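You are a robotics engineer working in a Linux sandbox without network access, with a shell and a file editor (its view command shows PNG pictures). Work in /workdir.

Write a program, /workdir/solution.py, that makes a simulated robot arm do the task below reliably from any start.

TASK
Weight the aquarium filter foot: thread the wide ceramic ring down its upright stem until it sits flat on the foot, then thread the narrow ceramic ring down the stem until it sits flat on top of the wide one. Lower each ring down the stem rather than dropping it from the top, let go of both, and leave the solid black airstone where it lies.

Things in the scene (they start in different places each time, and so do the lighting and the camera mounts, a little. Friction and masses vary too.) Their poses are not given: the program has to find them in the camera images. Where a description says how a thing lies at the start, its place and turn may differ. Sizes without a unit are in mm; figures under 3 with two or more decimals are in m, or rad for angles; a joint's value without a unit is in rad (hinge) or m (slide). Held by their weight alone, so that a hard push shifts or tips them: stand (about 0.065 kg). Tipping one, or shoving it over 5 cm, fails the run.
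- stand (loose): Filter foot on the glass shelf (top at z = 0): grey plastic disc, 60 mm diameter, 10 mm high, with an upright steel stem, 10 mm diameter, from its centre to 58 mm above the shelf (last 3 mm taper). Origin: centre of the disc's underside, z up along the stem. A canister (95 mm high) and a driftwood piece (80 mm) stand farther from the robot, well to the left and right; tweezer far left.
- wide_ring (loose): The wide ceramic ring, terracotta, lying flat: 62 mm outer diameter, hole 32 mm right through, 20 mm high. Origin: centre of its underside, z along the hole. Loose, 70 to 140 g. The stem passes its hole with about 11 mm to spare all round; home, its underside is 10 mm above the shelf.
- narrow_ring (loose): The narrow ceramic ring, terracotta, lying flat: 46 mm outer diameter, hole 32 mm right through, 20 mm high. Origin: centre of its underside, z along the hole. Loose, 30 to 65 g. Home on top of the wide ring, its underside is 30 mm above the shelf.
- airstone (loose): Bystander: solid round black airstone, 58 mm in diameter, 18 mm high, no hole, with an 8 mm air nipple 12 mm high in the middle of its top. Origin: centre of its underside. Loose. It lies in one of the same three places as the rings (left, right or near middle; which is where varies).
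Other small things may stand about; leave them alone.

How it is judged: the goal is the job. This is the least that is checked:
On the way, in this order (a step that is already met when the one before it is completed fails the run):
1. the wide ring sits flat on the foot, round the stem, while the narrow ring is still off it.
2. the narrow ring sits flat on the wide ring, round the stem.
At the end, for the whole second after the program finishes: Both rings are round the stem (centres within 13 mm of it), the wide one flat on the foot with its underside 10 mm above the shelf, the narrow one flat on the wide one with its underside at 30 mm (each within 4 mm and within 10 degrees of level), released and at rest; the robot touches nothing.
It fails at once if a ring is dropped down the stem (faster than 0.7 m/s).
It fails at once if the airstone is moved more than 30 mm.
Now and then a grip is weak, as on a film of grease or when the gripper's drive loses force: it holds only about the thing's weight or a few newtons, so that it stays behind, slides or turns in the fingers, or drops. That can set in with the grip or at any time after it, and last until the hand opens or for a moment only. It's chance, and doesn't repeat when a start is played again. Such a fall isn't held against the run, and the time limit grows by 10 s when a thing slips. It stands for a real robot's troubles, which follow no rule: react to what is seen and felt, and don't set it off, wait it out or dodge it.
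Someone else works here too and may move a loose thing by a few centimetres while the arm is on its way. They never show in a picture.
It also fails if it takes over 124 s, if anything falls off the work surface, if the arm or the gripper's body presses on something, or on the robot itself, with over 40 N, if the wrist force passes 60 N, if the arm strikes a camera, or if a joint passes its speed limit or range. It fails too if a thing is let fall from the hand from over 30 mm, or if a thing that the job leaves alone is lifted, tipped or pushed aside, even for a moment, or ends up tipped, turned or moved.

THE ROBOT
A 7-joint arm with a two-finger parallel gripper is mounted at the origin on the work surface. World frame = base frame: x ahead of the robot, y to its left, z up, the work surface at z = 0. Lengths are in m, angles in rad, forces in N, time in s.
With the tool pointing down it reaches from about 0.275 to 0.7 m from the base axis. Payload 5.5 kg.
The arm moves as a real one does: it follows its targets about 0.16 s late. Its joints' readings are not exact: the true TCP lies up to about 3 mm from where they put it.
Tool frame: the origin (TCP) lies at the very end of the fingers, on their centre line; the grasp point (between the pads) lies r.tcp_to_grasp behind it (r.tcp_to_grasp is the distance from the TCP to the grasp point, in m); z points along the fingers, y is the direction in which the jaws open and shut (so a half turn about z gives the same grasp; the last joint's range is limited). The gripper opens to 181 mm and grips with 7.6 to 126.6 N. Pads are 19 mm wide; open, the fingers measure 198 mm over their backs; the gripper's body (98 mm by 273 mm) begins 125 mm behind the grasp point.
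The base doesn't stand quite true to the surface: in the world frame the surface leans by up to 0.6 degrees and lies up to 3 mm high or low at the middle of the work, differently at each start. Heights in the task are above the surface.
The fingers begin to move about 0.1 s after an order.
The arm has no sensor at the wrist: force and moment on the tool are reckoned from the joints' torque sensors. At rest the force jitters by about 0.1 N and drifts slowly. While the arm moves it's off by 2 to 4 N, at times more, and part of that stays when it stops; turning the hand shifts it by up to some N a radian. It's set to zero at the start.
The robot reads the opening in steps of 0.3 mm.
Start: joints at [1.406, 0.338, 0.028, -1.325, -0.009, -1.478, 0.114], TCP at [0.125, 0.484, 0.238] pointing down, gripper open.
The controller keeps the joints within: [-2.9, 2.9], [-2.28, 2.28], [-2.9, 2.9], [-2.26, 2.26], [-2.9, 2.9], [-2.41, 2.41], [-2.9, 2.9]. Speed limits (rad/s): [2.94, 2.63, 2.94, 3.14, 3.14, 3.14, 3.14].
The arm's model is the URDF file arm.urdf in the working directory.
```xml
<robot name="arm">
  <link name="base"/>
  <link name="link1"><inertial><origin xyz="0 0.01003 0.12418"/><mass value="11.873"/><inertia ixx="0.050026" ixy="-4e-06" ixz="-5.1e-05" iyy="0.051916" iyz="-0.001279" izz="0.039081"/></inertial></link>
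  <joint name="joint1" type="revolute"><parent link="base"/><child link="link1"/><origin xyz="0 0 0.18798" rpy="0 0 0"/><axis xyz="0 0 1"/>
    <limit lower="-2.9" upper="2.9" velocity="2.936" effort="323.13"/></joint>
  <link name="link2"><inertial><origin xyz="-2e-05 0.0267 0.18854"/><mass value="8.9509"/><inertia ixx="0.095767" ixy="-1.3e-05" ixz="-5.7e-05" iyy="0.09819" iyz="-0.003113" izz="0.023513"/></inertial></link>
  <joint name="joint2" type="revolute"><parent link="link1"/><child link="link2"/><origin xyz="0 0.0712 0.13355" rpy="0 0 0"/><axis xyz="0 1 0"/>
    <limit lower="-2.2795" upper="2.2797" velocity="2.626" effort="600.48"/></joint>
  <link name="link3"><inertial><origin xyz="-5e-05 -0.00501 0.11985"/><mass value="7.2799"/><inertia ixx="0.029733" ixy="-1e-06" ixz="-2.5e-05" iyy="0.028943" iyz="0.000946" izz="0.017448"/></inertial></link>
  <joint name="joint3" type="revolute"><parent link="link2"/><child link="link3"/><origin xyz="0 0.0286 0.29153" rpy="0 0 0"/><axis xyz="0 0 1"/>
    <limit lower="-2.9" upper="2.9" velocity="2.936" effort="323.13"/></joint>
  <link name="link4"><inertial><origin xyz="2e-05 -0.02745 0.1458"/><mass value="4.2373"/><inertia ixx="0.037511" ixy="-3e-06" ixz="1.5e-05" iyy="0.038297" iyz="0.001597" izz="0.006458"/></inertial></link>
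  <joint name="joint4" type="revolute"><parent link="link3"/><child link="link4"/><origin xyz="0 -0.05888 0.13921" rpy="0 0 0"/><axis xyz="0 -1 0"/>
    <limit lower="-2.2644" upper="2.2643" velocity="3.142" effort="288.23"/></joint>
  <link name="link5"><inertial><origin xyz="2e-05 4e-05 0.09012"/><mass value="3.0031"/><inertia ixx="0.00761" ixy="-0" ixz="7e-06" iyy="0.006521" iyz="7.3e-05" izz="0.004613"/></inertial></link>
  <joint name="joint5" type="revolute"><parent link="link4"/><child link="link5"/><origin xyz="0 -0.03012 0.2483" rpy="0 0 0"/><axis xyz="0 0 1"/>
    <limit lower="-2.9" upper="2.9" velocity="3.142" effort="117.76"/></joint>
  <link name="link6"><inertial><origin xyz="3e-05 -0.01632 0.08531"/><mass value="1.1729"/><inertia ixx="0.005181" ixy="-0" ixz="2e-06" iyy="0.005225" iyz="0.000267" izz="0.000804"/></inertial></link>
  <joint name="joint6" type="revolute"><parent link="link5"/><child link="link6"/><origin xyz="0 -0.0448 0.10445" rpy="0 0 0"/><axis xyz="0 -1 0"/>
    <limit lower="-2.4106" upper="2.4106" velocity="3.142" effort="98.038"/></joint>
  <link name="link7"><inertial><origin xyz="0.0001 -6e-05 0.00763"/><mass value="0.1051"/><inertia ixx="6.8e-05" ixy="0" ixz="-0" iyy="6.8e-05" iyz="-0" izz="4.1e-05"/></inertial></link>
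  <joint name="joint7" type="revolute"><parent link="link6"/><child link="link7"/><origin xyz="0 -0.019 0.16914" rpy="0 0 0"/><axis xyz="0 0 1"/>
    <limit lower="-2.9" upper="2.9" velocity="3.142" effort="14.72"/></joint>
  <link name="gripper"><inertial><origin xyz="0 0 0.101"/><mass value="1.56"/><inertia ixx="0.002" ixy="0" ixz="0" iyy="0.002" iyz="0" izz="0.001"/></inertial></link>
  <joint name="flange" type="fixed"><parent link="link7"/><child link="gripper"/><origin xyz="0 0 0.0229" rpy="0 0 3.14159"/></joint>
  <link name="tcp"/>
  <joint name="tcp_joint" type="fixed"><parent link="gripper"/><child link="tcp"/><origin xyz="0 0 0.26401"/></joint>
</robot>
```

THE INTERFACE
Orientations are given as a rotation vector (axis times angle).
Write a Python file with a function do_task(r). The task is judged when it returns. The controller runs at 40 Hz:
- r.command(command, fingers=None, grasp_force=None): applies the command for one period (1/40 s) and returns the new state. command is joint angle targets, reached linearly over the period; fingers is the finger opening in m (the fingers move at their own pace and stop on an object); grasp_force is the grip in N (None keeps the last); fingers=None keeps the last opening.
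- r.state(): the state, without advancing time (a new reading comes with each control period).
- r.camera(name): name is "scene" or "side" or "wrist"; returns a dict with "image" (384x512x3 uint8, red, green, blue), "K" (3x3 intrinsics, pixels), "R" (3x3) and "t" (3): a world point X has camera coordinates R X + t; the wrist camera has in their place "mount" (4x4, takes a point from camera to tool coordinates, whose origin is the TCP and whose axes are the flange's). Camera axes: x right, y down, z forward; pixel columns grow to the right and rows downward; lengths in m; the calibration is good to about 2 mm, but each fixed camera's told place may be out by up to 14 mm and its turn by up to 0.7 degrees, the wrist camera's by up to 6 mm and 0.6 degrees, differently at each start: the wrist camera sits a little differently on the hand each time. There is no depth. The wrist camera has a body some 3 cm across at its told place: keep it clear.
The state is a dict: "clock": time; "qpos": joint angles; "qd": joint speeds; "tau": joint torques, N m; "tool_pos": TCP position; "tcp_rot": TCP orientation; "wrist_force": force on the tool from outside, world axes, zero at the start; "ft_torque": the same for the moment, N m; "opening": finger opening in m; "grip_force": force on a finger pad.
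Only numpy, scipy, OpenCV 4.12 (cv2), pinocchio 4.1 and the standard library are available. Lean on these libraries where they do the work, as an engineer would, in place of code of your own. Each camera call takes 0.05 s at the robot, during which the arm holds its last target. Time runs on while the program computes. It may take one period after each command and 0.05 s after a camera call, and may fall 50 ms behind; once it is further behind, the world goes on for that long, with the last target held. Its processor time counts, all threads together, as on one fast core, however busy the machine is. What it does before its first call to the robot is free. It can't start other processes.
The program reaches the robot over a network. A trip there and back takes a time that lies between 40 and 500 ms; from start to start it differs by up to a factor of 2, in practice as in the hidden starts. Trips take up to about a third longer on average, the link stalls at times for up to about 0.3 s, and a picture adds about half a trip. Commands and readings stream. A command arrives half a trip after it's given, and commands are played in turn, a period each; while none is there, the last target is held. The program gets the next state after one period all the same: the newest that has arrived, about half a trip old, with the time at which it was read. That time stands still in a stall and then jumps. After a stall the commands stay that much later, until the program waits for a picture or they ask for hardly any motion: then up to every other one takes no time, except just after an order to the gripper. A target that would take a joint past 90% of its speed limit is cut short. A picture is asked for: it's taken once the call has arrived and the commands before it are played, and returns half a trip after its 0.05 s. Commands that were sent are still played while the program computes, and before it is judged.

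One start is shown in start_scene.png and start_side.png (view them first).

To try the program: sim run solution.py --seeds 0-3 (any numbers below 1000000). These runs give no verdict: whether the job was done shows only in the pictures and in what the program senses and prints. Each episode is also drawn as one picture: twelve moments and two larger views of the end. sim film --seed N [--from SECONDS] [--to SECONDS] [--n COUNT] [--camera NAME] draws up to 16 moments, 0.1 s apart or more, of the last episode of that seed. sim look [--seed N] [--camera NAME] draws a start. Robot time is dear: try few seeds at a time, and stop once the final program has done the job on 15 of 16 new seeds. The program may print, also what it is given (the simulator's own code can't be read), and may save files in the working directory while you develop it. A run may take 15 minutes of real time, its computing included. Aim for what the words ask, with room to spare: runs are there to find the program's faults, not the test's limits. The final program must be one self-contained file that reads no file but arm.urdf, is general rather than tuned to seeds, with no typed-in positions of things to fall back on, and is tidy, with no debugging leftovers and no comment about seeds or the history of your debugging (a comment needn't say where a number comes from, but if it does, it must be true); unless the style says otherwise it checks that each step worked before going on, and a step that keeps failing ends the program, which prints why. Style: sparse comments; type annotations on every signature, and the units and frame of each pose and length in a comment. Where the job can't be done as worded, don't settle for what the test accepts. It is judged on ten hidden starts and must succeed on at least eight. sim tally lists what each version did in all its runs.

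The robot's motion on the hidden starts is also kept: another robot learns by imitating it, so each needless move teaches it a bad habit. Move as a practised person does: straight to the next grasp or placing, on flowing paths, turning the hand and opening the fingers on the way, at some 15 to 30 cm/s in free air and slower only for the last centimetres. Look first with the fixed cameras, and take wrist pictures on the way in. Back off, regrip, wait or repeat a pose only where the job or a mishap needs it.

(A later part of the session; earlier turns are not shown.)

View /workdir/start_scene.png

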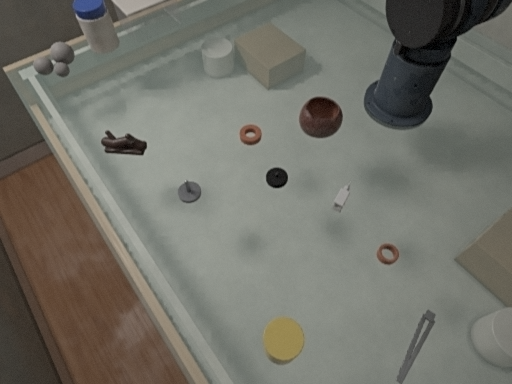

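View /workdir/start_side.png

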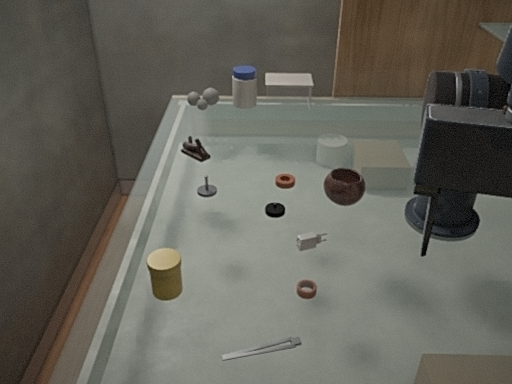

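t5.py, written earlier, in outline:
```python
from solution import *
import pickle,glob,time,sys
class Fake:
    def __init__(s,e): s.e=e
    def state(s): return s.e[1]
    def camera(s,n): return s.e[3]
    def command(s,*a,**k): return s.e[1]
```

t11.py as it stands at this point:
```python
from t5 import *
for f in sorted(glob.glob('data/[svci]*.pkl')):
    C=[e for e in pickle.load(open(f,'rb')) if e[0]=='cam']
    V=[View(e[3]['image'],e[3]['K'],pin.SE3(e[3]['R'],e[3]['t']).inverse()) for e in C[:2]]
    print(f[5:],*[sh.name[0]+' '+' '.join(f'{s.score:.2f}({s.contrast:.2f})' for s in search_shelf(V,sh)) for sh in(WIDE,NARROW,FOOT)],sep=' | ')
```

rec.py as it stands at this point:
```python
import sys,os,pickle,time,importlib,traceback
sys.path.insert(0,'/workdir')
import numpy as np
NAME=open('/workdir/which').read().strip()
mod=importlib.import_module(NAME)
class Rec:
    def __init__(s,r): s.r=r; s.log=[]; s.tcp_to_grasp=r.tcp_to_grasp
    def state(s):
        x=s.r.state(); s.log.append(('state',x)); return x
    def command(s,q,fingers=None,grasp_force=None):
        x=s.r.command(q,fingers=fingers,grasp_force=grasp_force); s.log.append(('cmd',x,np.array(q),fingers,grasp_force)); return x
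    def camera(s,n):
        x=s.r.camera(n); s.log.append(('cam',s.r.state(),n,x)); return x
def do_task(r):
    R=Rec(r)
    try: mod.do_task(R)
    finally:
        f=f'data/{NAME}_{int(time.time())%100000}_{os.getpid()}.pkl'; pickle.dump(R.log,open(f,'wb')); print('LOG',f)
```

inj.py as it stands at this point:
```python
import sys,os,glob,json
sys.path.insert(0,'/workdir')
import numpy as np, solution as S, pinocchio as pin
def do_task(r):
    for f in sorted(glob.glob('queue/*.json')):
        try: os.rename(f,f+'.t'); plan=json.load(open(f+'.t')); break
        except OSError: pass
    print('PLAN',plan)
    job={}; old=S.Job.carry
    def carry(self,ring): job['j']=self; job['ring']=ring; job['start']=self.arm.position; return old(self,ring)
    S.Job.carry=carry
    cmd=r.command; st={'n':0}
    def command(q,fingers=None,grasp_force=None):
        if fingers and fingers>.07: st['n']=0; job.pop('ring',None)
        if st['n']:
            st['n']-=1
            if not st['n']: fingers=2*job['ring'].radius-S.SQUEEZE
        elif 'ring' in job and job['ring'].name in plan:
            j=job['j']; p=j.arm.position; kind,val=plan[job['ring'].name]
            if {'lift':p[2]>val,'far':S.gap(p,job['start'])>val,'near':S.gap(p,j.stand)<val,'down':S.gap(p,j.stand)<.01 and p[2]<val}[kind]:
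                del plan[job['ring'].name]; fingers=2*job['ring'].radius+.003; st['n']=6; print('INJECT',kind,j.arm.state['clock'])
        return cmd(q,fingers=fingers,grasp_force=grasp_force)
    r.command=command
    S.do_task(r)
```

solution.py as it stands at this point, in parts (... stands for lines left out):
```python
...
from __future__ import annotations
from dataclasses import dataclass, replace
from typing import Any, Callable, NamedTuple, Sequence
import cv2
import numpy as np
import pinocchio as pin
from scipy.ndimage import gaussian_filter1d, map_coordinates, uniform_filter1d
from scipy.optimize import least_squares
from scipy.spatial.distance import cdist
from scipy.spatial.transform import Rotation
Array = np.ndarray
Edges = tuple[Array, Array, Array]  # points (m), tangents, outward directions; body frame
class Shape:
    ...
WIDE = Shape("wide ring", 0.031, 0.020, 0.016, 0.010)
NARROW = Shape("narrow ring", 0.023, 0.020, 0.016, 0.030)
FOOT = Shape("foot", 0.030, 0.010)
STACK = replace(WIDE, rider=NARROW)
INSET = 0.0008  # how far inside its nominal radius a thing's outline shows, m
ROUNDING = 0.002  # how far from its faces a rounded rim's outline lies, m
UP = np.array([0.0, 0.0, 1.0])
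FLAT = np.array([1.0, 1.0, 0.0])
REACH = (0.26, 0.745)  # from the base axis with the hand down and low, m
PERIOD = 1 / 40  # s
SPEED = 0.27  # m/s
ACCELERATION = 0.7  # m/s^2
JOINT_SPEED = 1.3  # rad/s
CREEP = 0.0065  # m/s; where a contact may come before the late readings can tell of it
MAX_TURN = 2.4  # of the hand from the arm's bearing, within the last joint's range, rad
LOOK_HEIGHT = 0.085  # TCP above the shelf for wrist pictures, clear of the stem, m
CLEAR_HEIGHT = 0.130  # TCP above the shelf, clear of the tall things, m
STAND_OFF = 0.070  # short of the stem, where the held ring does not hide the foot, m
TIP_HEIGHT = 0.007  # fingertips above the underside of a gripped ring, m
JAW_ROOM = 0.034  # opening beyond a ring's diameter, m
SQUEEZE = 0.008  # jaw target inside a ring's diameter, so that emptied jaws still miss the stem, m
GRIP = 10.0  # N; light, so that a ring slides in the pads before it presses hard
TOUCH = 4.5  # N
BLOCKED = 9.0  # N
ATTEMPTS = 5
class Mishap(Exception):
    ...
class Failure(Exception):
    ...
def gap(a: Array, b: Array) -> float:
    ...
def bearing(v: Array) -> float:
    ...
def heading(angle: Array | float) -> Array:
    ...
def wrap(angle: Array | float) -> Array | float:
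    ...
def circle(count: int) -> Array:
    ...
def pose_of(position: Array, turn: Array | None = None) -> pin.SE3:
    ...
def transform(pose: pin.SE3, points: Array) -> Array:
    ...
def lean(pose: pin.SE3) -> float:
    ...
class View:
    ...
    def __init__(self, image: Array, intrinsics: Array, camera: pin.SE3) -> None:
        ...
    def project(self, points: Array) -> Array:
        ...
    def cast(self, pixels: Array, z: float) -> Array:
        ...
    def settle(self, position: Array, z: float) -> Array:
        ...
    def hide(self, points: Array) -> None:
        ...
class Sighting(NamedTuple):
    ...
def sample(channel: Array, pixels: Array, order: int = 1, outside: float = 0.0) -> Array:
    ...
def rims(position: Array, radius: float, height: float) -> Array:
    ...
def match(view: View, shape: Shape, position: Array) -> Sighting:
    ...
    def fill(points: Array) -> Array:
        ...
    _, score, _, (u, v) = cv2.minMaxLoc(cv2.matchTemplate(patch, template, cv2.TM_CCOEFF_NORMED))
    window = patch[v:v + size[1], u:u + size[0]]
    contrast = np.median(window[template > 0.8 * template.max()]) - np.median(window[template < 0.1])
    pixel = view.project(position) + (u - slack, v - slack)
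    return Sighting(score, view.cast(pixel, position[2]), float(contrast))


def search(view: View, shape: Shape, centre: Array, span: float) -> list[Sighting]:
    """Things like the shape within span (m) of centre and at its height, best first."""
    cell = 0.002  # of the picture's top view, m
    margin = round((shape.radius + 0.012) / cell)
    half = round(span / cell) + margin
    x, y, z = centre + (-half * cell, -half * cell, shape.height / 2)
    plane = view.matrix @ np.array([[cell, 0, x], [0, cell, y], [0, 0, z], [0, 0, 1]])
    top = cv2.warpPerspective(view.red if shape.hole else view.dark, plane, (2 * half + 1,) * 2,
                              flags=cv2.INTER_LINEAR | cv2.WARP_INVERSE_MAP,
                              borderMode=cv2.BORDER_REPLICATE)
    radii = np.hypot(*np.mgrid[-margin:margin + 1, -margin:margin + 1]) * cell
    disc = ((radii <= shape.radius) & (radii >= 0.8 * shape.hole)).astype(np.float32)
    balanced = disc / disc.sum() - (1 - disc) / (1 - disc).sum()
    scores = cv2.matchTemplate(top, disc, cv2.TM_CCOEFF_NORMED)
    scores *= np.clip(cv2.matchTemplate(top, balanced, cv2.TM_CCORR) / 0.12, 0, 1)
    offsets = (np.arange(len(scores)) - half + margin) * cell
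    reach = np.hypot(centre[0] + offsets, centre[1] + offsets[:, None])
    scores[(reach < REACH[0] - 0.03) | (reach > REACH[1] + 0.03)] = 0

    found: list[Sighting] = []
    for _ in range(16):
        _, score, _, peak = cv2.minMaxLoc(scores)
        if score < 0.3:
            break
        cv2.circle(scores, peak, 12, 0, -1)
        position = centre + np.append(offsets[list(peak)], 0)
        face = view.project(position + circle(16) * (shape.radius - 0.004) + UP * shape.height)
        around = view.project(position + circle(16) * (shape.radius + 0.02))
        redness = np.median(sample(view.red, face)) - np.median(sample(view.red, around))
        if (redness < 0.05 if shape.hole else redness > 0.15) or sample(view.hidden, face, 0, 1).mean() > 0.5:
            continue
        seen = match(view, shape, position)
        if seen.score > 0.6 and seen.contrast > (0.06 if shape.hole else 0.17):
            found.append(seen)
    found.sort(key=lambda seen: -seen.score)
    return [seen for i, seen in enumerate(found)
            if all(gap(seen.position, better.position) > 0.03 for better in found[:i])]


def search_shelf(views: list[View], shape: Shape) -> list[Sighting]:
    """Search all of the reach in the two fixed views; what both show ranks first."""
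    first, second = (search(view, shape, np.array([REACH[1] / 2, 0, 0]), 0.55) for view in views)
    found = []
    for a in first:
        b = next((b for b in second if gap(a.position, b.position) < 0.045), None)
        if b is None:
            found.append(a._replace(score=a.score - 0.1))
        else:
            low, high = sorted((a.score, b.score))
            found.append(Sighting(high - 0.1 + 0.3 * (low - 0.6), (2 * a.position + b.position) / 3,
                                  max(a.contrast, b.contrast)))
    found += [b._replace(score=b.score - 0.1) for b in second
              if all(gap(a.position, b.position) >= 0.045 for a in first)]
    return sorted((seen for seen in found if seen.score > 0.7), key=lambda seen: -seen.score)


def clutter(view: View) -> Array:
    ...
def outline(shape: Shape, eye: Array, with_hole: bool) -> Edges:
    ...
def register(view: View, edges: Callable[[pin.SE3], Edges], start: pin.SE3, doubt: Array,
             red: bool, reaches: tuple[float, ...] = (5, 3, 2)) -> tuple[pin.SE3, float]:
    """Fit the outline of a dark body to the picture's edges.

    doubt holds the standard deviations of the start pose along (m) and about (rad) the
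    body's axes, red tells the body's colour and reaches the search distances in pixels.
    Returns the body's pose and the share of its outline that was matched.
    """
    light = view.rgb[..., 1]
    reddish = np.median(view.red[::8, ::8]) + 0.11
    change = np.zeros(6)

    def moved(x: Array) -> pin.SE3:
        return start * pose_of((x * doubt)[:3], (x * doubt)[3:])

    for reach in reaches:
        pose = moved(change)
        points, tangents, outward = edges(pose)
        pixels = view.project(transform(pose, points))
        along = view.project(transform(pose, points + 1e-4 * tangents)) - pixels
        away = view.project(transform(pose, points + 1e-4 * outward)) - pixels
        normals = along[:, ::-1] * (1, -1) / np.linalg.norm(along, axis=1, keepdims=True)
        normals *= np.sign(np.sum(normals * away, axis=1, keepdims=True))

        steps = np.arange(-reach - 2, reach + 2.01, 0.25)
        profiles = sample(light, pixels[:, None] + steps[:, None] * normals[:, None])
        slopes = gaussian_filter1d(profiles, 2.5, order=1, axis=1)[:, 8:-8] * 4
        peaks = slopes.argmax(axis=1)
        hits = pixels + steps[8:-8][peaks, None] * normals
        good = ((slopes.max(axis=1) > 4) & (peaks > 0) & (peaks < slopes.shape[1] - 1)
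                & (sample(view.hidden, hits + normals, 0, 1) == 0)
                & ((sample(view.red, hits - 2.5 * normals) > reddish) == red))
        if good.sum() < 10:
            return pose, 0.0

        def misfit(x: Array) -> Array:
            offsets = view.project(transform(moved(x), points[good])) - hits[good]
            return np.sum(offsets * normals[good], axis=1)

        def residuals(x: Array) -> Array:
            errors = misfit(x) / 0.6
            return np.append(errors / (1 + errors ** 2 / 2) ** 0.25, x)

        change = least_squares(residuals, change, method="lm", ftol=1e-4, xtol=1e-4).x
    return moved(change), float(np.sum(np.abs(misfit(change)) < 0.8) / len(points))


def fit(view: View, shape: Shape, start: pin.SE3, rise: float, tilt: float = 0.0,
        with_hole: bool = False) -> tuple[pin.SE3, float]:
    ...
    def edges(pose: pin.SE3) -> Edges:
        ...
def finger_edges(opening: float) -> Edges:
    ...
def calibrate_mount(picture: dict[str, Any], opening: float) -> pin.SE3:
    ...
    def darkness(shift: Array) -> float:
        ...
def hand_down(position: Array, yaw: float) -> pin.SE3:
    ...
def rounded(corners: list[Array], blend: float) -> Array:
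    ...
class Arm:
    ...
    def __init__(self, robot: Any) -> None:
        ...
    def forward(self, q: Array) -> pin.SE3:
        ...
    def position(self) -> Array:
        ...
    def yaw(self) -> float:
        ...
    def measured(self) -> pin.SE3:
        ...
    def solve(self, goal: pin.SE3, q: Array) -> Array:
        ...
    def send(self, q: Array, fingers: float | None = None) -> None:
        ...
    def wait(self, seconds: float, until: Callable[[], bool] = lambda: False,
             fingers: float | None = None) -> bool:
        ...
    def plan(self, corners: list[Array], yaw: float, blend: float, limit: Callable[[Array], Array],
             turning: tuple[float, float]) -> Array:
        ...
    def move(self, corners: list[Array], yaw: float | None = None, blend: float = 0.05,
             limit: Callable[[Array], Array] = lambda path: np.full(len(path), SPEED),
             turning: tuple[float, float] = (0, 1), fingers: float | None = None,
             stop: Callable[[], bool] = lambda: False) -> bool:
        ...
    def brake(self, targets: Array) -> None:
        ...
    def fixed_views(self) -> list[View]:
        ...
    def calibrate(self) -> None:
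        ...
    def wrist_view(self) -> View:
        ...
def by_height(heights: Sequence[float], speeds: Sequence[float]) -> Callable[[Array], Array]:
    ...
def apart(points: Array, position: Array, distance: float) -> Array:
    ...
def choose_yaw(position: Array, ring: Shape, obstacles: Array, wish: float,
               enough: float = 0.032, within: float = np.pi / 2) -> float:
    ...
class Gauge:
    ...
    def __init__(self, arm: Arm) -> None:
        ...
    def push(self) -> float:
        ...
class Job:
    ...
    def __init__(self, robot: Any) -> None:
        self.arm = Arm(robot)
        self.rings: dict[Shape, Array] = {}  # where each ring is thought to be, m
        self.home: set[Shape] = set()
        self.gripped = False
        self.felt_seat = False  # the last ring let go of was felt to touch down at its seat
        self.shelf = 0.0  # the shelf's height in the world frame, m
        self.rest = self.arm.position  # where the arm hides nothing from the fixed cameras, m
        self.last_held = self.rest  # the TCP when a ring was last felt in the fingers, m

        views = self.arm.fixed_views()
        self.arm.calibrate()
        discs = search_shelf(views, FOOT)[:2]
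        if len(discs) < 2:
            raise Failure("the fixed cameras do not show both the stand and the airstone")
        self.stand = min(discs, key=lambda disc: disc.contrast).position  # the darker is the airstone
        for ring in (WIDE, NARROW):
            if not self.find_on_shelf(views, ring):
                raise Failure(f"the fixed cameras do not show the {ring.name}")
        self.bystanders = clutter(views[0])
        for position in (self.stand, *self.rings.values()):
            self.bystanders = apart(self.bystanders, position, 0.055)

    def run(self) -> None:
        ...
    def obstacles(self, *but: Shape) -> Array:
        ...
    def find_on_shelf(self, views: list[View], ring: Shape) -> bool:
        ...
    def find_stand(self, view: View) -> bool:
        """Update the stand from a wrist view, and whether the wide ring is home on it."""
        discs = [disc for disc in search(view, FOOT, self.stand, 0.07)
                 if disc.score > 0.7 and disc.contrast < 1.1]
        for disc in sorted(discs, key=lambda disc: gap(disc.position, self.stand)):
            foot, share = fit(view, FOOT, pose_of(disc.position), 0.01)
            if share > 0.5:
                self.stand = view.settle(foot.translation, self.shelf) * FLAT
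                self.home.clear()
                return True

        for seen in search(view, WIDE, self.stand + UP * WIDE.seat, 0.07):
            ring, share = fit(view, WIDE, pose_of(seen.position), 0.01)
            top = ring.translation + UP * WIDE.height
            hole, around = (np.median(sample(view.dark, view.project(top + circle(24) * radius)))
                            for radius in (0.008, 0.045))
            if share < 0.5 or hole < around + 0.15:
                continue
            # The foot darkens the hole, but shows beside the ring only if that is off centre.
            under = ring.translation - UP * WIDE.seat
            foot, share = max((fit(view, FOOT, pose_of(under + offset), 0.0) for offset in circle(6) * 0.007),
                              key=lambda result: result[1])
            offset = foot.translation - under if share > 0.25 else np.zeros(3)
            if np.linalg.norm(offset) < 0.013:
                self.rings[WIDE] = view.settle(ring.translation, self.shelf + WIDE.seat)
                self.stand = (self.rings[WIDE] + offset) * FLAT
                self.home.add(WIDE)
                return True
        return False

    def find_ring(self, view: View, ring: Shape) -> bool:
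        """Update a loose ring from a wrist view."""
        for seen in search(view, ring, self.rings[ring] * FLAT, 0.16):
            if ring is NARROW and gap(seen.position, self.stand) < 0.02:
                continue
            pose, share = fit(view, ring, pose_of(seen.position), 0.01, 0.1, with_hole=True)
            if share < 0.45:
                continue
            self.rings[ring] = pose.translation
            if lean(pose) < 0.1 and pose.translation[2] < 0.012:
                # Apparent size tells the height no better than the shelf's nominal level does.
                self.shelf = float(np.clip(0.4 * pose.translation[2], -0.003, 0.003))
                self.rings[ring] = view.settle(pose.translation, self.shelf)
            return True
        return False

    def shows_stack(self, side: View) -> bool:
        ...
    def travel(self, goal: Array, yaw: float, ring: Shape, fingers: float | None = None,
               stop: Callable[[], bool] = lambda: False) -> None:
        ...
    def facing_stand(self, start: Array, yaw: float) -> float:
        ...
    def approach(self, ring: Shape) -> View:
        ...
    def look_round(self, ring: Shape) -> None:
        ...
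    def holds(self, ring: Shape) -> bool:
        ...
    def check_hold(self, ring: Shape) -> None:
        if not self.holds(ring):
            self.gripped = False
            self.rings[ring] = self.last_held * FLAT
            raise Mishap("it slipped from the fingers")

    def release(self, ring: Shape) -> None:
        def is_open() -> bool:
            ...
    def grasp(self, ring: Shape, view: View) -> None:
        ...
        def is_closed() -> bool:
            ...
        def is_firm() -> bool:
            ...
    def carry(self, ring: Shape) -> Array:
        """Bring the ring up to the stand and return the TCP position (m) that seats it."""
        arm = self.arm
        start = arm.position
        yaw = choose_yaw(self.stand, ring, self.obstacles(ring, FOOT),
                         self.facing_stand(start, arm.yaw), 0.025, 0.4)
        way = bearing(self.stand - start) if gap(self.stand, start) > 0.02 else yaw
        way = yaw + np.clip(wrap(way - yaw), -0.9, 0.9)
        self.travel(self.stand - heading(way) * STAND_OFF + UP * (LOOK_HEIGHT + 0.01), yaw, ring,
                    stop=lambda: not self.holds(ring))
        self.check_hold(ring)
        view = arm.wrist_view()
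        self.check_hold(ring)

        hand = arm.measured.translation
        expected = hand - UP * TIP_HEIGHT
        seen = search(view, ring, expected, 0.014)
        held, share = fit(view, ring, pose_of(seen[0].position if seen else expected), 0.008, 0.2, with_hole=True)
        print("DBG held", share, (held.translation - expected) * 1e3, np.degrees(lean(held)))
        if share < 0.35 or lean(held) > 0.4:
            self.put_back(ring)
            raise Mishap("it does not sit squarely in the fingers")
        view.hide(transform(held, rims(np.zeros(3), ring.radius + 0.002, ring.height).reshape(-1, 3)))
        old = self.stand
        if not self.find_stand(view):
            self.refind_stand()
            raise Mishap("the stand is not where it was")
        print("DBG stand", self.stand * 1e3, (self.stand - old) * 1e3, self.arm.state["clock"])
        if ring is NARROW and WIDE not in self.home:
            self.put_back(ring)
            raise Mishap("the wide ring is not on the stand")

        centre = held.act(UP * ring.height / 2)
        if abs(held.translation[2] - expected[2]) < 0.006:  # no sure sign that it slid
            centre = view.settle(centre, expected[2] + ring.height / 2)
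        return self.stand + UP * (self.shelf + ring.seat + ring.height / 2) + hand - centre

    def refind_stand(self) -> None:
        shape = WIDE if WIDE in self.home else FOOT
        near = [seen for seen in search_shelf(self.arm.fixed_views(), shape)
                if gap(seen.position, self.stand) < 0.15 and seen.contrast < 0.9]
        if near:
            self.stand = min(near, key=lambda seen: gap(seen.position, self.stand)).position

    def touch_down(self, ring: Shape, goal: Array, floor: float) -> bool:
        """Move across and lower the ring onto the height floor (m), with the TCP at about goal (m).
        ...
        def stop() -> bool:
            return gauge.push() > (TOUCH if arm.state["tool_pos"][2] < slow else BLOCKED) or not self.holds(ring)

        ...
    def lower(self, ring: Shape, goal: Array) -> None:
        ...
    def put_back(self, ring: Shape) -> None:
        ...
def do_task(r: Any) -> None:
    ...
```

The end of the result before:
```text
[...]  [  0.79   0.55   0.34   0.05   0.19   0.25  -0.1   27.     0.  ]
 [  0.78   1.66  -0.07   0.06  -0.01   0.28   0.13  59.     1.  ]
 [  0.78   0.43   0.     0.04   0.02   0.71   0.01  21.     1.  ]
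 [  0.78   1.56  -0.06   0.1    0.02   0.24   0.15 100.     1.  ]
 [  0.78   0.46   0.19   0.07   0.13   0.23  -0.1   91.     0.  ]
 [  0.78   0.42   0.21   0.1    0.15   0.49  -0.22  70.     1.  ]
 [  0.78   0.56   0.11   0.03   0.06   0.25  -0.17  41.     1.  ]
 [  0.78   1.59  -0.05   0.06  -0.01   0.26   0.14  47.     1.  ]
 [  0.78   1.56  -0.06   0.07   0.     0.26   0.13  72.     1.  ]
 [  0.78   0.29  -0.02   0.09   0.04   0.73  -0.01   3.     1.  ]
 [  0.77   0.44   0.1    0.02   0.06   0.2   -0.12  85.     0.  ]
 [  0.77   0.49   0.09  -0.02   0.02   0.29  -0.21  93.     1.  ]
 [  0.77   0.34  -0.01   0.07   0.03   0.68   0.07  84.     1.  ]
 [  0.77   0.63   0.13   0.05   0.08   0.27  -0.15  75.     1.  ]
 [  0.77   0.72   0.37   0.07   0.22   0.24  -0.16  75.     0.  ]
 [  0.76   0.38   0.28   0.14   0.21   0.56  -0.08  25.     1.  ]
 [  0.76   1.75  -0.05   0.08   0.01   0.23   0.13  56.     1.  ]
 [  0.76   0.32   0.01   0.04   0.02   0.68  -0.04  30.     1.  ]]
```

```bash
cd /workdir; cat > t15.py <<'E'
from t5 import *
for f in sorted(glob.glob('data/[s]*.pkl'))+['data/inj_14776_24522.pkl']:
    C=[e for e in pickle.load(open(f,'rb')) if e[0]=='cam' and e[2]=='wrist']; m=calibrate_mount(C[0][3],.181); o=[]
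    for e in C[1:]:
        v,a=view_of(e,m); h=a.measured.translation; op=e[1]['opening']; sh=WIDE if op>.09 or .055<op<.07 else NARROW
        s=search(v,sh,h*FLAT if op>.07 else h-UP*.007,.05 if op>.07 else .014)
        if s:
            p,q=fit(v,sh,pose_of(s[0].position),.01,.1,True); o.append(f'{(p.translation-h*(FLAT if op>.07 else 1))*1e3} {np.degrees(lean(p)):.0f} {q:.2f}')
    print(*o,sep=' | ')
E
python3 t15.py; cat > edit.py <<'E'
s=open('solution.py').read()
def rep(a,b):
    global s
    assert s.count(a)==1,a
    s=s.replace(a,b)
def cut(a,b,new):
    global s
    i=s.index(a); j=s.index(b,i); s=s[:i]+new+s[j:]
rep('''    light = view.rgb[..., 1]
''','''    # With some red taken off, terracotta stays darker than the shelf even in a highlight.
    light = view.rgb[..., 1] - 0.55 * red * view.rgb[..., 0]
''')
rep('centre: Array, span: float) -> list[Sighting]:','centre: Array, span: float, faintest: float = 0.06) -> list[Sighting]:')
rep('seen.contrast > (0.06 if shape.hole else 0.17)','seen.contrast > faintest')
rep('''def search_shelf(''','''def shows_stem(side: View, foot: Array) -> bool:
    """Whether a thin upright line stands on the disc at foot (m) in the side view."""
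    axis = side.project(foot + np.outer(np.linspace(0.038, 0.052, 6), UP))
    across = np.arange(-5.0, 5.1)[:, None, None] * (1, 0)
    profile = sample(side.dark, axis + across).mean(axis=1)
    left, right = profile[3:8] - profile[:5], profile[3:8] - profile[6:]
    return bool(np.any((left * right > 0) & (np.minimum(abs(left), abs(right)) > 0.08)))


def search_shelf(''')
cut('    first, second = (search','    found = []\n    for a in first','''    faintest = 0.06 if shape.hole else 0.17  # shadows are grey discs too
    first, second = (search(view, shape, np.array([REACH[1] / 2, 0, 0]), 0.55, faintest) for view in views)
    if shape is FOOT:
        second = [b._replace(score=b.score + 0.2 * shows_stem(views[1], b.position)) for b in second]
''')
cut('        discs = search_shelf(views, FOOT)[:2]','        for ring in (WIDE, NARROW)','''        discs = search_shelf(views, FOOT)
        foot = max(discs, key=lambda disc: disc.score - max(0.0, disc.contrast - 0.6), default=None)
        if foot is None or foot.contrast > BLACK:
            raise Failure("the fixed cameras do not show the stand")
        self.stand = foot.position
''')
rep('disc.contrast < 1.1]','disc.contrast < BLACK]')
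rep('seen.contrast < 0.9]','seen.contrast < BLACK]')
rep('INSET = ','BLACK = 0.9  # contrast beyond that of the grey foot\nINSET = ')
rep('''        self.travel(self.stand - heading(way) * STAND_OFF + UP''','''        self.travel(self.stand - heading(way) * self.stand_off + UP''')
rep('''        self.gripped = False
        self.felt_seat = False  # the last''','''        self.stand_off = STAND_OFF
        self.gripped = False
        self.felt_seat = False  # the last''')
rep('''    def refind_stand(self) -> None:
''','''    def refind_stand(self) -> None:
        """Ask the fixed cameras, and take the next wrist picture from elsewhere in case of glare."""
        self.stand_off = STAND_OFF + (0.08 if self.stand_off == STAND_OFF else 0)
''')
open('solution.py','w').write(s)
E
python3 edit.py; echo; python3 t15.py; cat > t16.py <<'E'
from t5 import *
import solution as S
S.REACH=(.26,.78)
D=pickle.load(open(sorted(glob.glob('data/p*'))[0],'rb')); c=D['side']
for s in range(1,101):
    v=View(cv2.imread(f'looks/side_{s}.png')[...,::-1],c['K'],pin.SE3(c['R'],c['t']).inverse())
    X=[x for x in search(v,FOOT,np.array([.37,0,0]),.55,.17) if shows_stem(v,x.position)]
    if len(X)!=1 or X[0].score<.75 or X[0].contrast>.65: print(s,[(round(x.score,2),round(x.contrast,2),x.position[:2]*100) for x in X])
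E
python3 t16.py; python3 t11.py | cut -d'|' -f1,3,4
```

```text
[-12.7  21.9  -2.6] 1 0.99 | [-3.4 -0.2 -9.9] 1 0.84 | [-2.7  3.6 -3.5] 1 1.00 | [-0.5  0.3 -9.5] 2 0.82 | [ 7.7  7.9 36.7] 6 0.36
[-2.2  0.8  3.8] 1 1.00 | [-0.8  0.1 -6.8] 1 0.85 | [-4.6  2.8  2.2] 1 1.00 | [ 1.2  0.4 -5.2] 0 0.81 | [-2.9 -7.2 14.6] 3 0.29
[9.1 1.5 1.1] 1 1.00 | [-0.9  0.8 -6.8] 1 0.81 | [5.8 5.4 1. ] 0 1.00 | [ 2.1  0.1 -5.3] 1 0.81 | [-12.8  -1.5  -7.8] 31 0.33
[-1.5 -1.8 -3. ] 0 1.00 | [ -3.4  -0.4 -15.2] 2 0.81 | [0.3 1.  9.5] 3 0.54 | [-2.1  4.6 -0.1] 2 1.00 | [-0.3  0.2 -6. ] 1 0.81 | [ 4.  -5.8 26.3] 10 0.46
[-1.3 -2.  -3.3] 1 1.00 | [ -2.9  -0.3 -10.2] 1 0.79 | [-2.6  5.6 -0. ] 2 1.00 | [-0.2  0.2 -6.8] 1 0.82 | [ 0.4  9.5 34.9] 9 0.38
[ 8.5 -5.4  0.2] 0 0.98 | [-1.6 -0.3 -6. ] 1 0.84 | [ 6.5 -7.9  0.4] 1 1.00 | [ 0.5  1.6 -8.1] 2 0.82 | [ 7.6 -6.5 12.6] 5 0.31
[ 7.3 24.6  0.2] 1 1.00 | [-0.1  0.2 -7.9] 1 0.85 | [ 8.  25.8 -0.5] 1 1.00 | [-0.3 -0.  -8. ] 0 0.81 | [ 9.1  1.1 36.1] 11 0.34
[-15.9 -26.8  -0.8] 1 1.00 | [-1.  -0.1 -6.7] 0 0.85 | [ -1.7 -23.7  -0.1] 0 1.00 | [ 1.4  0.6 -4.2] 1 0.83 | [-4.5  2.8 16.5] 30 0.38
[-0.1  6.8 -4.5] 1 1.00 | [-4.4  1.2 -4.4] 1 1.00 | [-0.7  0.6 -9.8] 1 0.82 | [-9.5 33.2  3.2] 11 0.97 | [ 1.3 -3.6 -7.9] 11 0.86 | [-3.3  9.3 -5.1] 2 1.00 | [ 0.5  0.  -8.3] 1 0.73

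[-12.8  21.9  -3.1] 1 1.00 | [ -3.6  -0.2 -10.2] 1 0.84 | [-2.8  3.7 -3.7] 1 1.00 | [-0.6  0.3 -9.7] 1 0.84 | [ 5.9  9.6 35.1] 7 0.25
[-2.4  0.8  3.5] 1 1.00 | [-0.9  0.1 -7. ] 1 0.85 | [-4.8  2.8  1.6] 1 1.00 | [ 1.   0.4 -5.5] 0 0.81 | [-6.6 -9.2  8.4] 12 0.32
[8.9 1.6 0.7] 1 1.00 | [-1.   0.9 -7.1] 1 0.81 | [5.6 5.5 0.9] 1 1.00 | [ 2.1  0.1 -5.4] 1 0.81 | [15.6  1.4 72.7] 17 0.31
[-1.7 -1.9 -3.5] 0 1.00 | [ -3.6  -0.4 -15.5] 1 0.81 | [0.2 1.  8.8] 2 0.55 | [-2.3  4.6 -0.5] 1 1.00 | [-0.4  0.2 -6.2] 1 0.81 | [ 2.6 -6.3 22.5] 7 0.27
[-1.5 -2.  -3.8] 0 1.00 | [ -3.1  -0.3 -10.6] 1 0.78 | [-2.8  5.6 -0.6] 1 1.00 | [-0.3  0.2 -7. ] 1 0.82 | [-9.   6.1  4.5] 3 0.22
[ 8.5 -5.5  0.1] 0 1.00 | [-1.8 -0.4 -6.4] 1 0.85 | [ 6.5 -8.1 -0. ] 1 1.00 | [ 0.4  1.4 -8.5] 1 0.82 | [ 6.7 -8.8 11.5] 9 0.26
[ 7.1 24.5 -0.3] 1 1.00 | [-0.2  0.1 -8.3] 1 0.85 | [ 7.9 25.7 -1. ] 1 1.00 | [-0.4 -0.1 -8.4] 0 0.82 | [ 4.2 -0.8 22.8] 7 0.25
[-16.  -26.9  -1.2] 1 1.00 | [-1.1 -0.1 -6.8] 0 0.85 | [ -1.8 -23.6  -0.4] 1 1.00 | [ 1.4  0.6 -4.1] 1 0.82 | [15.4  6.2 71.9] 9 0.28
[-0.4  6.9 -5. ] 1 1.00 | [-4.7  1.3 -4.9] 0 1.00 | [ -0.9   0.6 -10.2] 1 0.83 | [-9.5 33.5  2.5] 11 0.97 | [ 1.3 -3.6 -7.9] 11 0.86 | [-3.6  9.4 -5.4] 2 1.00 | [ 0.6  0.1 -8.3] 1 0.78
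5 [(0.91, 0.45, array([73.2,  8.4])), (0.6, 0.63, array([ 72.6, -21.7]))]
6 [(0.92, 0.62, array([63.2, 12.6])), (0.71, 0.84, array([ 72. , -27.2]))]
10 [(0.92, 0.29, array([72.2,  7.2])), (0.64, 0.62, array([ 75. , -24.1]))]
12 [(0.64, 0.21, array([59.4, -2.9]))]
13 [(0.93, 0.43, array([72.2,  7.6])), (0.62, 0.3, array([31.6, -9.8]))]
15 [(0.88, 0.5, array([56.4,  9.6])), (0.7, 1.19, array([ 68.2, -27.6]))]
17 [(0.94, 0.49, array([60.8, -7.8])), (0.64, 0.51, array([ 73.1, -35.5]))]
18 [(0.91, 0.47, array([53.2, -2.6])), (0.61, 0.81, array([ 71.1, -28.9]))]
22 [(0.94, 0.42, array([66.8,  2.6])), (0.61, 0.51, array([ 76.6, -30. ]))]
25 [(0.74, 0.26, array([68.9, -3.9])), (0.68, 0.79, array([ 74.5, -34. ]))]
26 [(0.87, 0.46, array([64.2, -4.8])), (0.67, 1.0, array([ 72.8, -24.3])), (0.66, 1.16, array([ 77. , -24.6]))]
31 [(0.89, 0.45, array([72.4, -9. ])), (0.64, 0.79, array([ 73.5, -33.7]))]
35 [(0.69, 0.45, array([54.7, -1.9])), (0.62, 0.84, array([ 68.8, -30.2]))]
37 [(0.93, 0.4, array([71.6, -6.4])), (0.65, 0.54, array([ 74.3, -34.6]))]
39 [(0.91, 0.36, array([56.4,  7.5])), (0.63, 0.59, array([ 72. , -34.8]))]
42 [(0.8, 0.41, array([70.8,  1.8])), (0.74, 1.2, array([ 67.4, -25.5]))]
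47 [(0.92, 0.34, array([55.6,  9.2])), (0.65, 0.58, array([ 71.1, -34.4]))]
49 [(0.82, 0.32, array([71.6, 10.8])), (0.6, 0.45, array([ 71.9, -36. ]))]
53 [(0.72, 1.3, array([ 68.2, -33.4]))]
56 [(0.94, 0.52, array([67.8, -0.2])), (0.71, 0.89, array([ 72.6, -30.8]))]
60 [(0.82, 0.37, array([56.4, -9.8])), (0.64, 1.11, array([ 76.2, -24.6]))]
65 []
69 [(0.73, 0.25, array([66.1, -8.6]))]
73 [(0.79, 0.41, array([59.4,  5.2])), (0.68, 1.11, array([ 71.4, -28.8]))]
79 [(0.86, 0.48, array([66.6,  7.4])), (0.68, 0.88, array([ 75.4, -24.5]))]
80 [(0.73, 0.31, array([70. ,  6.6])), (0.68, 0.21, array([ 74.7, -20.6]))]
82 [(0.89, 0.42, array([56.6,  6.7])), (0.72, 0.79, array([ 74.9, -30.6]))]
87 [(0.94, 0.41, array([55.2,  0.8])), (0.66, 0.72, array([ 70.9, -29.8]))]
88 [(0.8, 0.32, array([65.7, -7.1])), (0.67, 0.65, array([ 67.1, -33. ]))]
94 [(0.87, 0.36, array([63.8, 12.2])), (0.64, 0.58, array([ 71.6, -28.3]))]
95 [(0.91, 0.51, array([62.6,  0.2])), (0.67, 0.84, array([ 72.6, -35.2]))]
98 [(0.81, 0.41, array([72.1, 10.8])), (0.7, 1.24, array([ 73.7, -33.5]))]
100 [(0.92, 0.45, array([67.6, 14.6])), (0.65, 0.64, array([ 75.4, -33.1]))]
cal_14285_9710.pkl | n 0.97(0.36) 0.87(0.34) | f 0.98(0.36) 0.95(1.22)
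cal_14285_9711.pkl | n 0.97(0.25) 0.81(0.28) | f 1.12(0.49) 0.98(0.95)
inj_14634_19762.pkl | n 0.96(0.37) 0.85(0.36) | f 1.15(0.46) 0.96(1.38)
inj_14635_19759.pkl | n 0.94(0.30) 0.78(0.31) | f 0.94(1.45) 0.88(0.45)
inj_14640_19757.pkl | n 0.97(0.25) 0.93(0.30) | f 1.13(0.29) 0.98(0.91) 0.78(0.66) 0.73(0.54)
inj_14651_19758.pkl | n 0.94(0.20) 0.85(0.23) | f 1.14(0.45) 0.97(1.26)
inj_14767_24521.pkl | n 0.97(0.25) 0.93(0.30) | f 1.13(0.29) 0.98(0.91) 0.78(0.66) 0.73(0.54)
inj_14773_24524.pkl | n 0.94(0.30) 0.78(0.31) | f 0.94(1.45) 0.88(0.45)
inj_14776_24522.pkl | n 0.94(0.20) 0.85(0.23) | f 1.14(0.45) 0.97(1.26)
inj_14781_24523.pkl | n 0.96(0.37) 0.85(0.36) | f 1.15(0.46) 0.96(1.38)
solution_14480_12082.pkl | n 0.97(0.36) 0.87(0.34) | f 0.98(0.36) 0.95(1.22)
solution_14483_12085.pkl | n 0.96(0.42) 0.89(0.43) | f 1.15(0.62) 0.96(1.54)
solution_14485_12084.pkl | n 0.97(0.25) 0.81(0.28) | f 1.12(0.49) 0.98(0.95)
solution_14502_12086.pkl | n 0.97(0.38) 0.92(0.39) | f 1.13(0.48) 0.96(1.25)
solution_14566_15827.pkl | n 0.97(0.38) 0.92(0.39) | f 1.13(0.48) 0.96(1.25)
solution_14568_15829.pkl | n 0.96(0.36) 0.88(0.35) | f 1.11(0.52) 0.96(1.14) 0.75(0.56)
solution_14569_15830.pkl | n 0.95(0.25) 0.91(0.26) | f 1.05(0.38) 0.97(0.98)
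solution_14572_15831.pkl | n 0.96(0.31) 0.87(0.34) | f 1.03(0.34) 0.96(1.07)
v0_13967_7398.pkl | n 0.90(0.38) 0.85(0.39) 0.71(0.36) | f 1.15(0.59) 0.94(1.52) 0.72(1.77) 0.71(0.49)
v0_13967_7399.pkl | n 0.96(0.36) 0.94(0.38) | f 1.14(0.47) 0.95(1.36)
```

```bash
cd /workdir; cat > edit.py <<'E'
s=open('solution.py').read()
def rep(a,b):
    global s
    assert s.count(a)==1,a
    s=s.replace(a,b)
rep('if share < 0.5 or hole <','if share < 0.4 or hole <')
rep('gap(seen.position, self.stand) < 0.02:','gap(seen.position, self.stand) < 0.025:')
rep('if share < 0.45:','if share < 0.45 or not -0.02 < pose.translation[2] < 0.045:')
rep('''            return gauge.push() > (TOUCH if arm.state["tool_pos"][2] < slow else BLOCKED) or not self.holds(ring)''','''            nearly_down = arm.state["tool_pos"][2] < goal[2] + 0.005
            return gauge.push() > (TOUCH if nearly_down else BLOCKED) or not self.holds(ring)''')
open('solution.py','w').write(s)
s=open('inj.py').read()
rep("    job={}; old","""    def once(obj,name,val,skip=0):
        f=getattr(obj,name); n=[0]
        def g(*a,**k):
            n[0]+=1
            if n[0]==skip+1: print('FAKE',name); return val
            return f(*a,**k)
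        setattr(obj,name,g)
    for x in plan.get('fake',[]):
        if x=='tilt': once(S,'lean',.5,2)
        if x=='stand': once(S.Job,'find_stand',False,1)
        if x=='lost': once(S.Job,'find_ring',False,1); once(S.Job,'find_on_shelf',False,2)
    job={}; old""")
open('inj.py','w').write(s)
E
python3 edit.py; echo '{"fake":["tilt"],"narrow ring":["down",0.06]}' > queue/i.json; echo '{"fake":["stand"],"wide ring":["near",0.075]}' > queue/j.json; echo '{"fake":["lost"],"narrow ring":["near",0.04]}' > queue/k.json;  echo '{"wide ring":["near",0.02],"narrow ring":["far",0.1]}' > queue/l.json; sim run rec.py --seeds 16,60,70,24
```

```text
seed 16: ran (52.43 s, 0.28 s of it while the program computed)
  peaks (forces smoothed over 0.04 s; joint_speed as a share of its limit): {'wrist_N': 21.16, 'joint_speed': 0.41}; upsets: ['wide_ring was moved 20 mm at 4.2 s']
  printed:
    PLAN {'fake': ['lost'], 'narrow ring': ['near', 0.04]}
    DBG ring [11.8 -4.6  0.3] 5.6583
    DBG held 0.8524590163934426 [-0.   0.6  0.8] 1.2928703961169896
    DBG stand [533.6  41.1   0. ] [-10.2  -1.3   0. ] 10.2583
    DBG touch True [0.  0.1 1.9]
    FAKE find_ring
    FAKE find_on_shelf
    DBG stack 0.8982838988304138 0.8299046754837036
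    DBG ring [-7.9 -5.9  1.6] 28.7583
    DBG held 0.8114754098360656 [-0.4  0.   2.2] 0.8268855803656676
    DBG stand [534.6  39.8   0. ] [ 1.  -1.2  0. ] 32.9417
    INJECT near 33.3
    Trouble with the narrow ring: it slipped from the fingers.
    DBG ring [-6.4 -4.3  1.8] 39.0417
    DBG held 0.8130081300813008 [-0.1  0.2  2.2] 0.8197497076563085
    DBG stand [534.8  40.    0. ] [1.  0.4 0. ] 43.3417
    DBG touch True [-0.  -0.2 -0.6]
    Both rings are on the stem.
    LOG data/inj_15207_5955.pkl
seed 60: ran (49.37 s, 0.24 s of it while the program computed)
  peaks (forces smoothed over 0.04 s; joint_speed as a share of its limit): {'wrist_N': 19.33, 'joint_speed': 0.41}
  printed:
    PLAN {'fake': ['tilt'], 'narrow ring': ['down', 0.06]}
    DBG ring [ 5.7 -3.  -0.6] 4.525
    DBG held 0.7741935483870968 [-2.5  1.8 -1.5] 0.4574700560823513
    FAKE lean
    Trouble with the wide ring: it does not sit squarely in the fingers.
    DBG ring [-2.   1.7 -0.4] 17.225
    Trouble with the wide ring: it slipped from the fingers.
    DBG ring [-0.4 -1.1 -0.7] 21.3
    Trouble with the wide ring: it slipped from the fingers.
    DBG ring [-0.7 -1.1 -0.6] 25.575
    DBG held 0.7903225806451613 [-0.4  0.7 -1.2] 0.3454809851551604
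    DBG stand [ 533.7 -160.9   -0. ] [ 13.2 -26.9  -0. ] 29.85
    DBG touch True [ 0.2 -0.1  0.1]
    DBG ring [ 5.7 -2.1 -0.3] 38.7583
    DBG held 0.7741935483870968 [-1.2 -2.  -0.2] 1.7481932882325624
    DBG stand [ 534.5 -161.3    0. ] [ 0.8 -0.4  0. ] 43.6083
    INJECT down 44.5417
    Trouble with the narrow ring: it slipped from the fingers.
    DBG stack 0.8356845378875732 0.8632123470306396
    Both rings are on the stem.
    LOG data/inj_15216_5956.pkl
seed 70: ran (46.77 s, 0.22 s of it while the program computed)
  peaks (forces smoothed over 0.04 s; joint_speed as a share of its limit): {'wrist_N': 18.88, 'joint_speed': 0.39}; upsets: ['wide_ring was moved 34 mm at 5.4 s']
  printed:
    PLAN {'fake': ['stand'], 'wide ring': ['near', 0.075]}
    DBG ring [-40.6 -19.2  -2.1] 6.6167
    INJECT near 10.4
    Trouble with the wide ring: it slipped from the fingers.
    DBG ring [116.9  72.6  -0.8] 13.8083
    DBG ring [ 2.2  1.1 -1.3] 15.9333
    DBG held 0.860655737704918 [-1.5  0.1 -2.4] 0.5970286240306317
    FAKE find_stand
    Trouble with the wide ring: the stand is not where it was.
    DBG held 0.860655737704918 [-1.6  0.1 -2.5] 0.5214178461919441
    DBG stand [742.6  42.7  -0. ] [ -5.9 -14.6  -0. ] 23.4167
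    DBG touch True [ 0.  -0.2  1.4]
    DBG ring [ -9.1 -21.6  -2.2] 32.8
    DBG held 0.8225806451612904 [ 0.   0.1 -3.3] 1.318425917123929
    DBG stand [742.1  41.5   0. ] [-0.5 -1.2  0. ] 37.9
    DBG touch True [ 0.6 -0.4  4.1]
    Both rings are on the stem.
    LOG data/inj_15203_5958.pkl
seed 24: ran (60.44 s, 0.27 s of it while the program computed)
  peaks (forces smoothed over 0.04 s; joint_speed as a share of its limit): {'wrist_N': 22.27, 'joint_speed': 0.41}; upsets: ['wide_ring was moved 35 mm at 4.5 s']
  printed:
    PLAN {'wide ring': ['near', 0.02], 'narrow ring': ['far', 0.1]}
    DBG ring [-29.7 -12.2   0.4] 5.8
    DBG held 0.7580645161290323 [-1.2  1.6 -0.1] 0.8437225860008377
    DBG stand [569.3 -82.8   0. ] [0.8 0.8 0. ] 10.6167
    INJECT near 11.0917
    Trouble with the wide ring: it slipped from the fingers.
    DBG ring [-4.2  1.1 -1.6] 18.1333
    DBG held 0.7580645161290323 [0.3 1.9 0.9] 0.7798335216326326
    DBG stand [569.3 -83.4  -0. ] [ 1.6 -2.8 -0. ] 22.2583
    DBG touch True [-0.  -0.3 -0.3]
    DBG ring [-3.8 -1.4 -1.3] 31.1
    Trouble with the narrow ring: it slipped from the fingers.
    DBG ring [ 0.7 -2.1 -1.2] 36.075
    DBG held 0.808 [ 0.8  0.2 -0.3] 0.8671625708096115
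    DBG stand [571.5 -83.2   0. ] [2.2 0.3 0. ] 40.3333
    INJECT far 40.65
    Trouble with the narrow ring: it slipped from the fingers.
    DBG ring [-2.7 -1.7 -0.7] 47.0333
    DBG held 0.8130081300813008 [-0.8  0.3 -1.1] 1.1808670708098463
    DBG stand [574.1 -83.    0. ] [4.6 3.8 0. ] 51.5833
    DBG touch True [0.2 0.3 1.3]
    Both rings are on the stem.
    LOG data/inj_15218_5957.pkl
seed 16 drawn, picture: /workdir/pics/film_26_16.png
seed 24 drawn, picture: /workdir/pics/film_26_24.png
seed 60 drawn, picture: /workdir/pics/film_26_60.png
seed 70 drawn, picture: /workdir/pics/film_26_70.png
4 run
```

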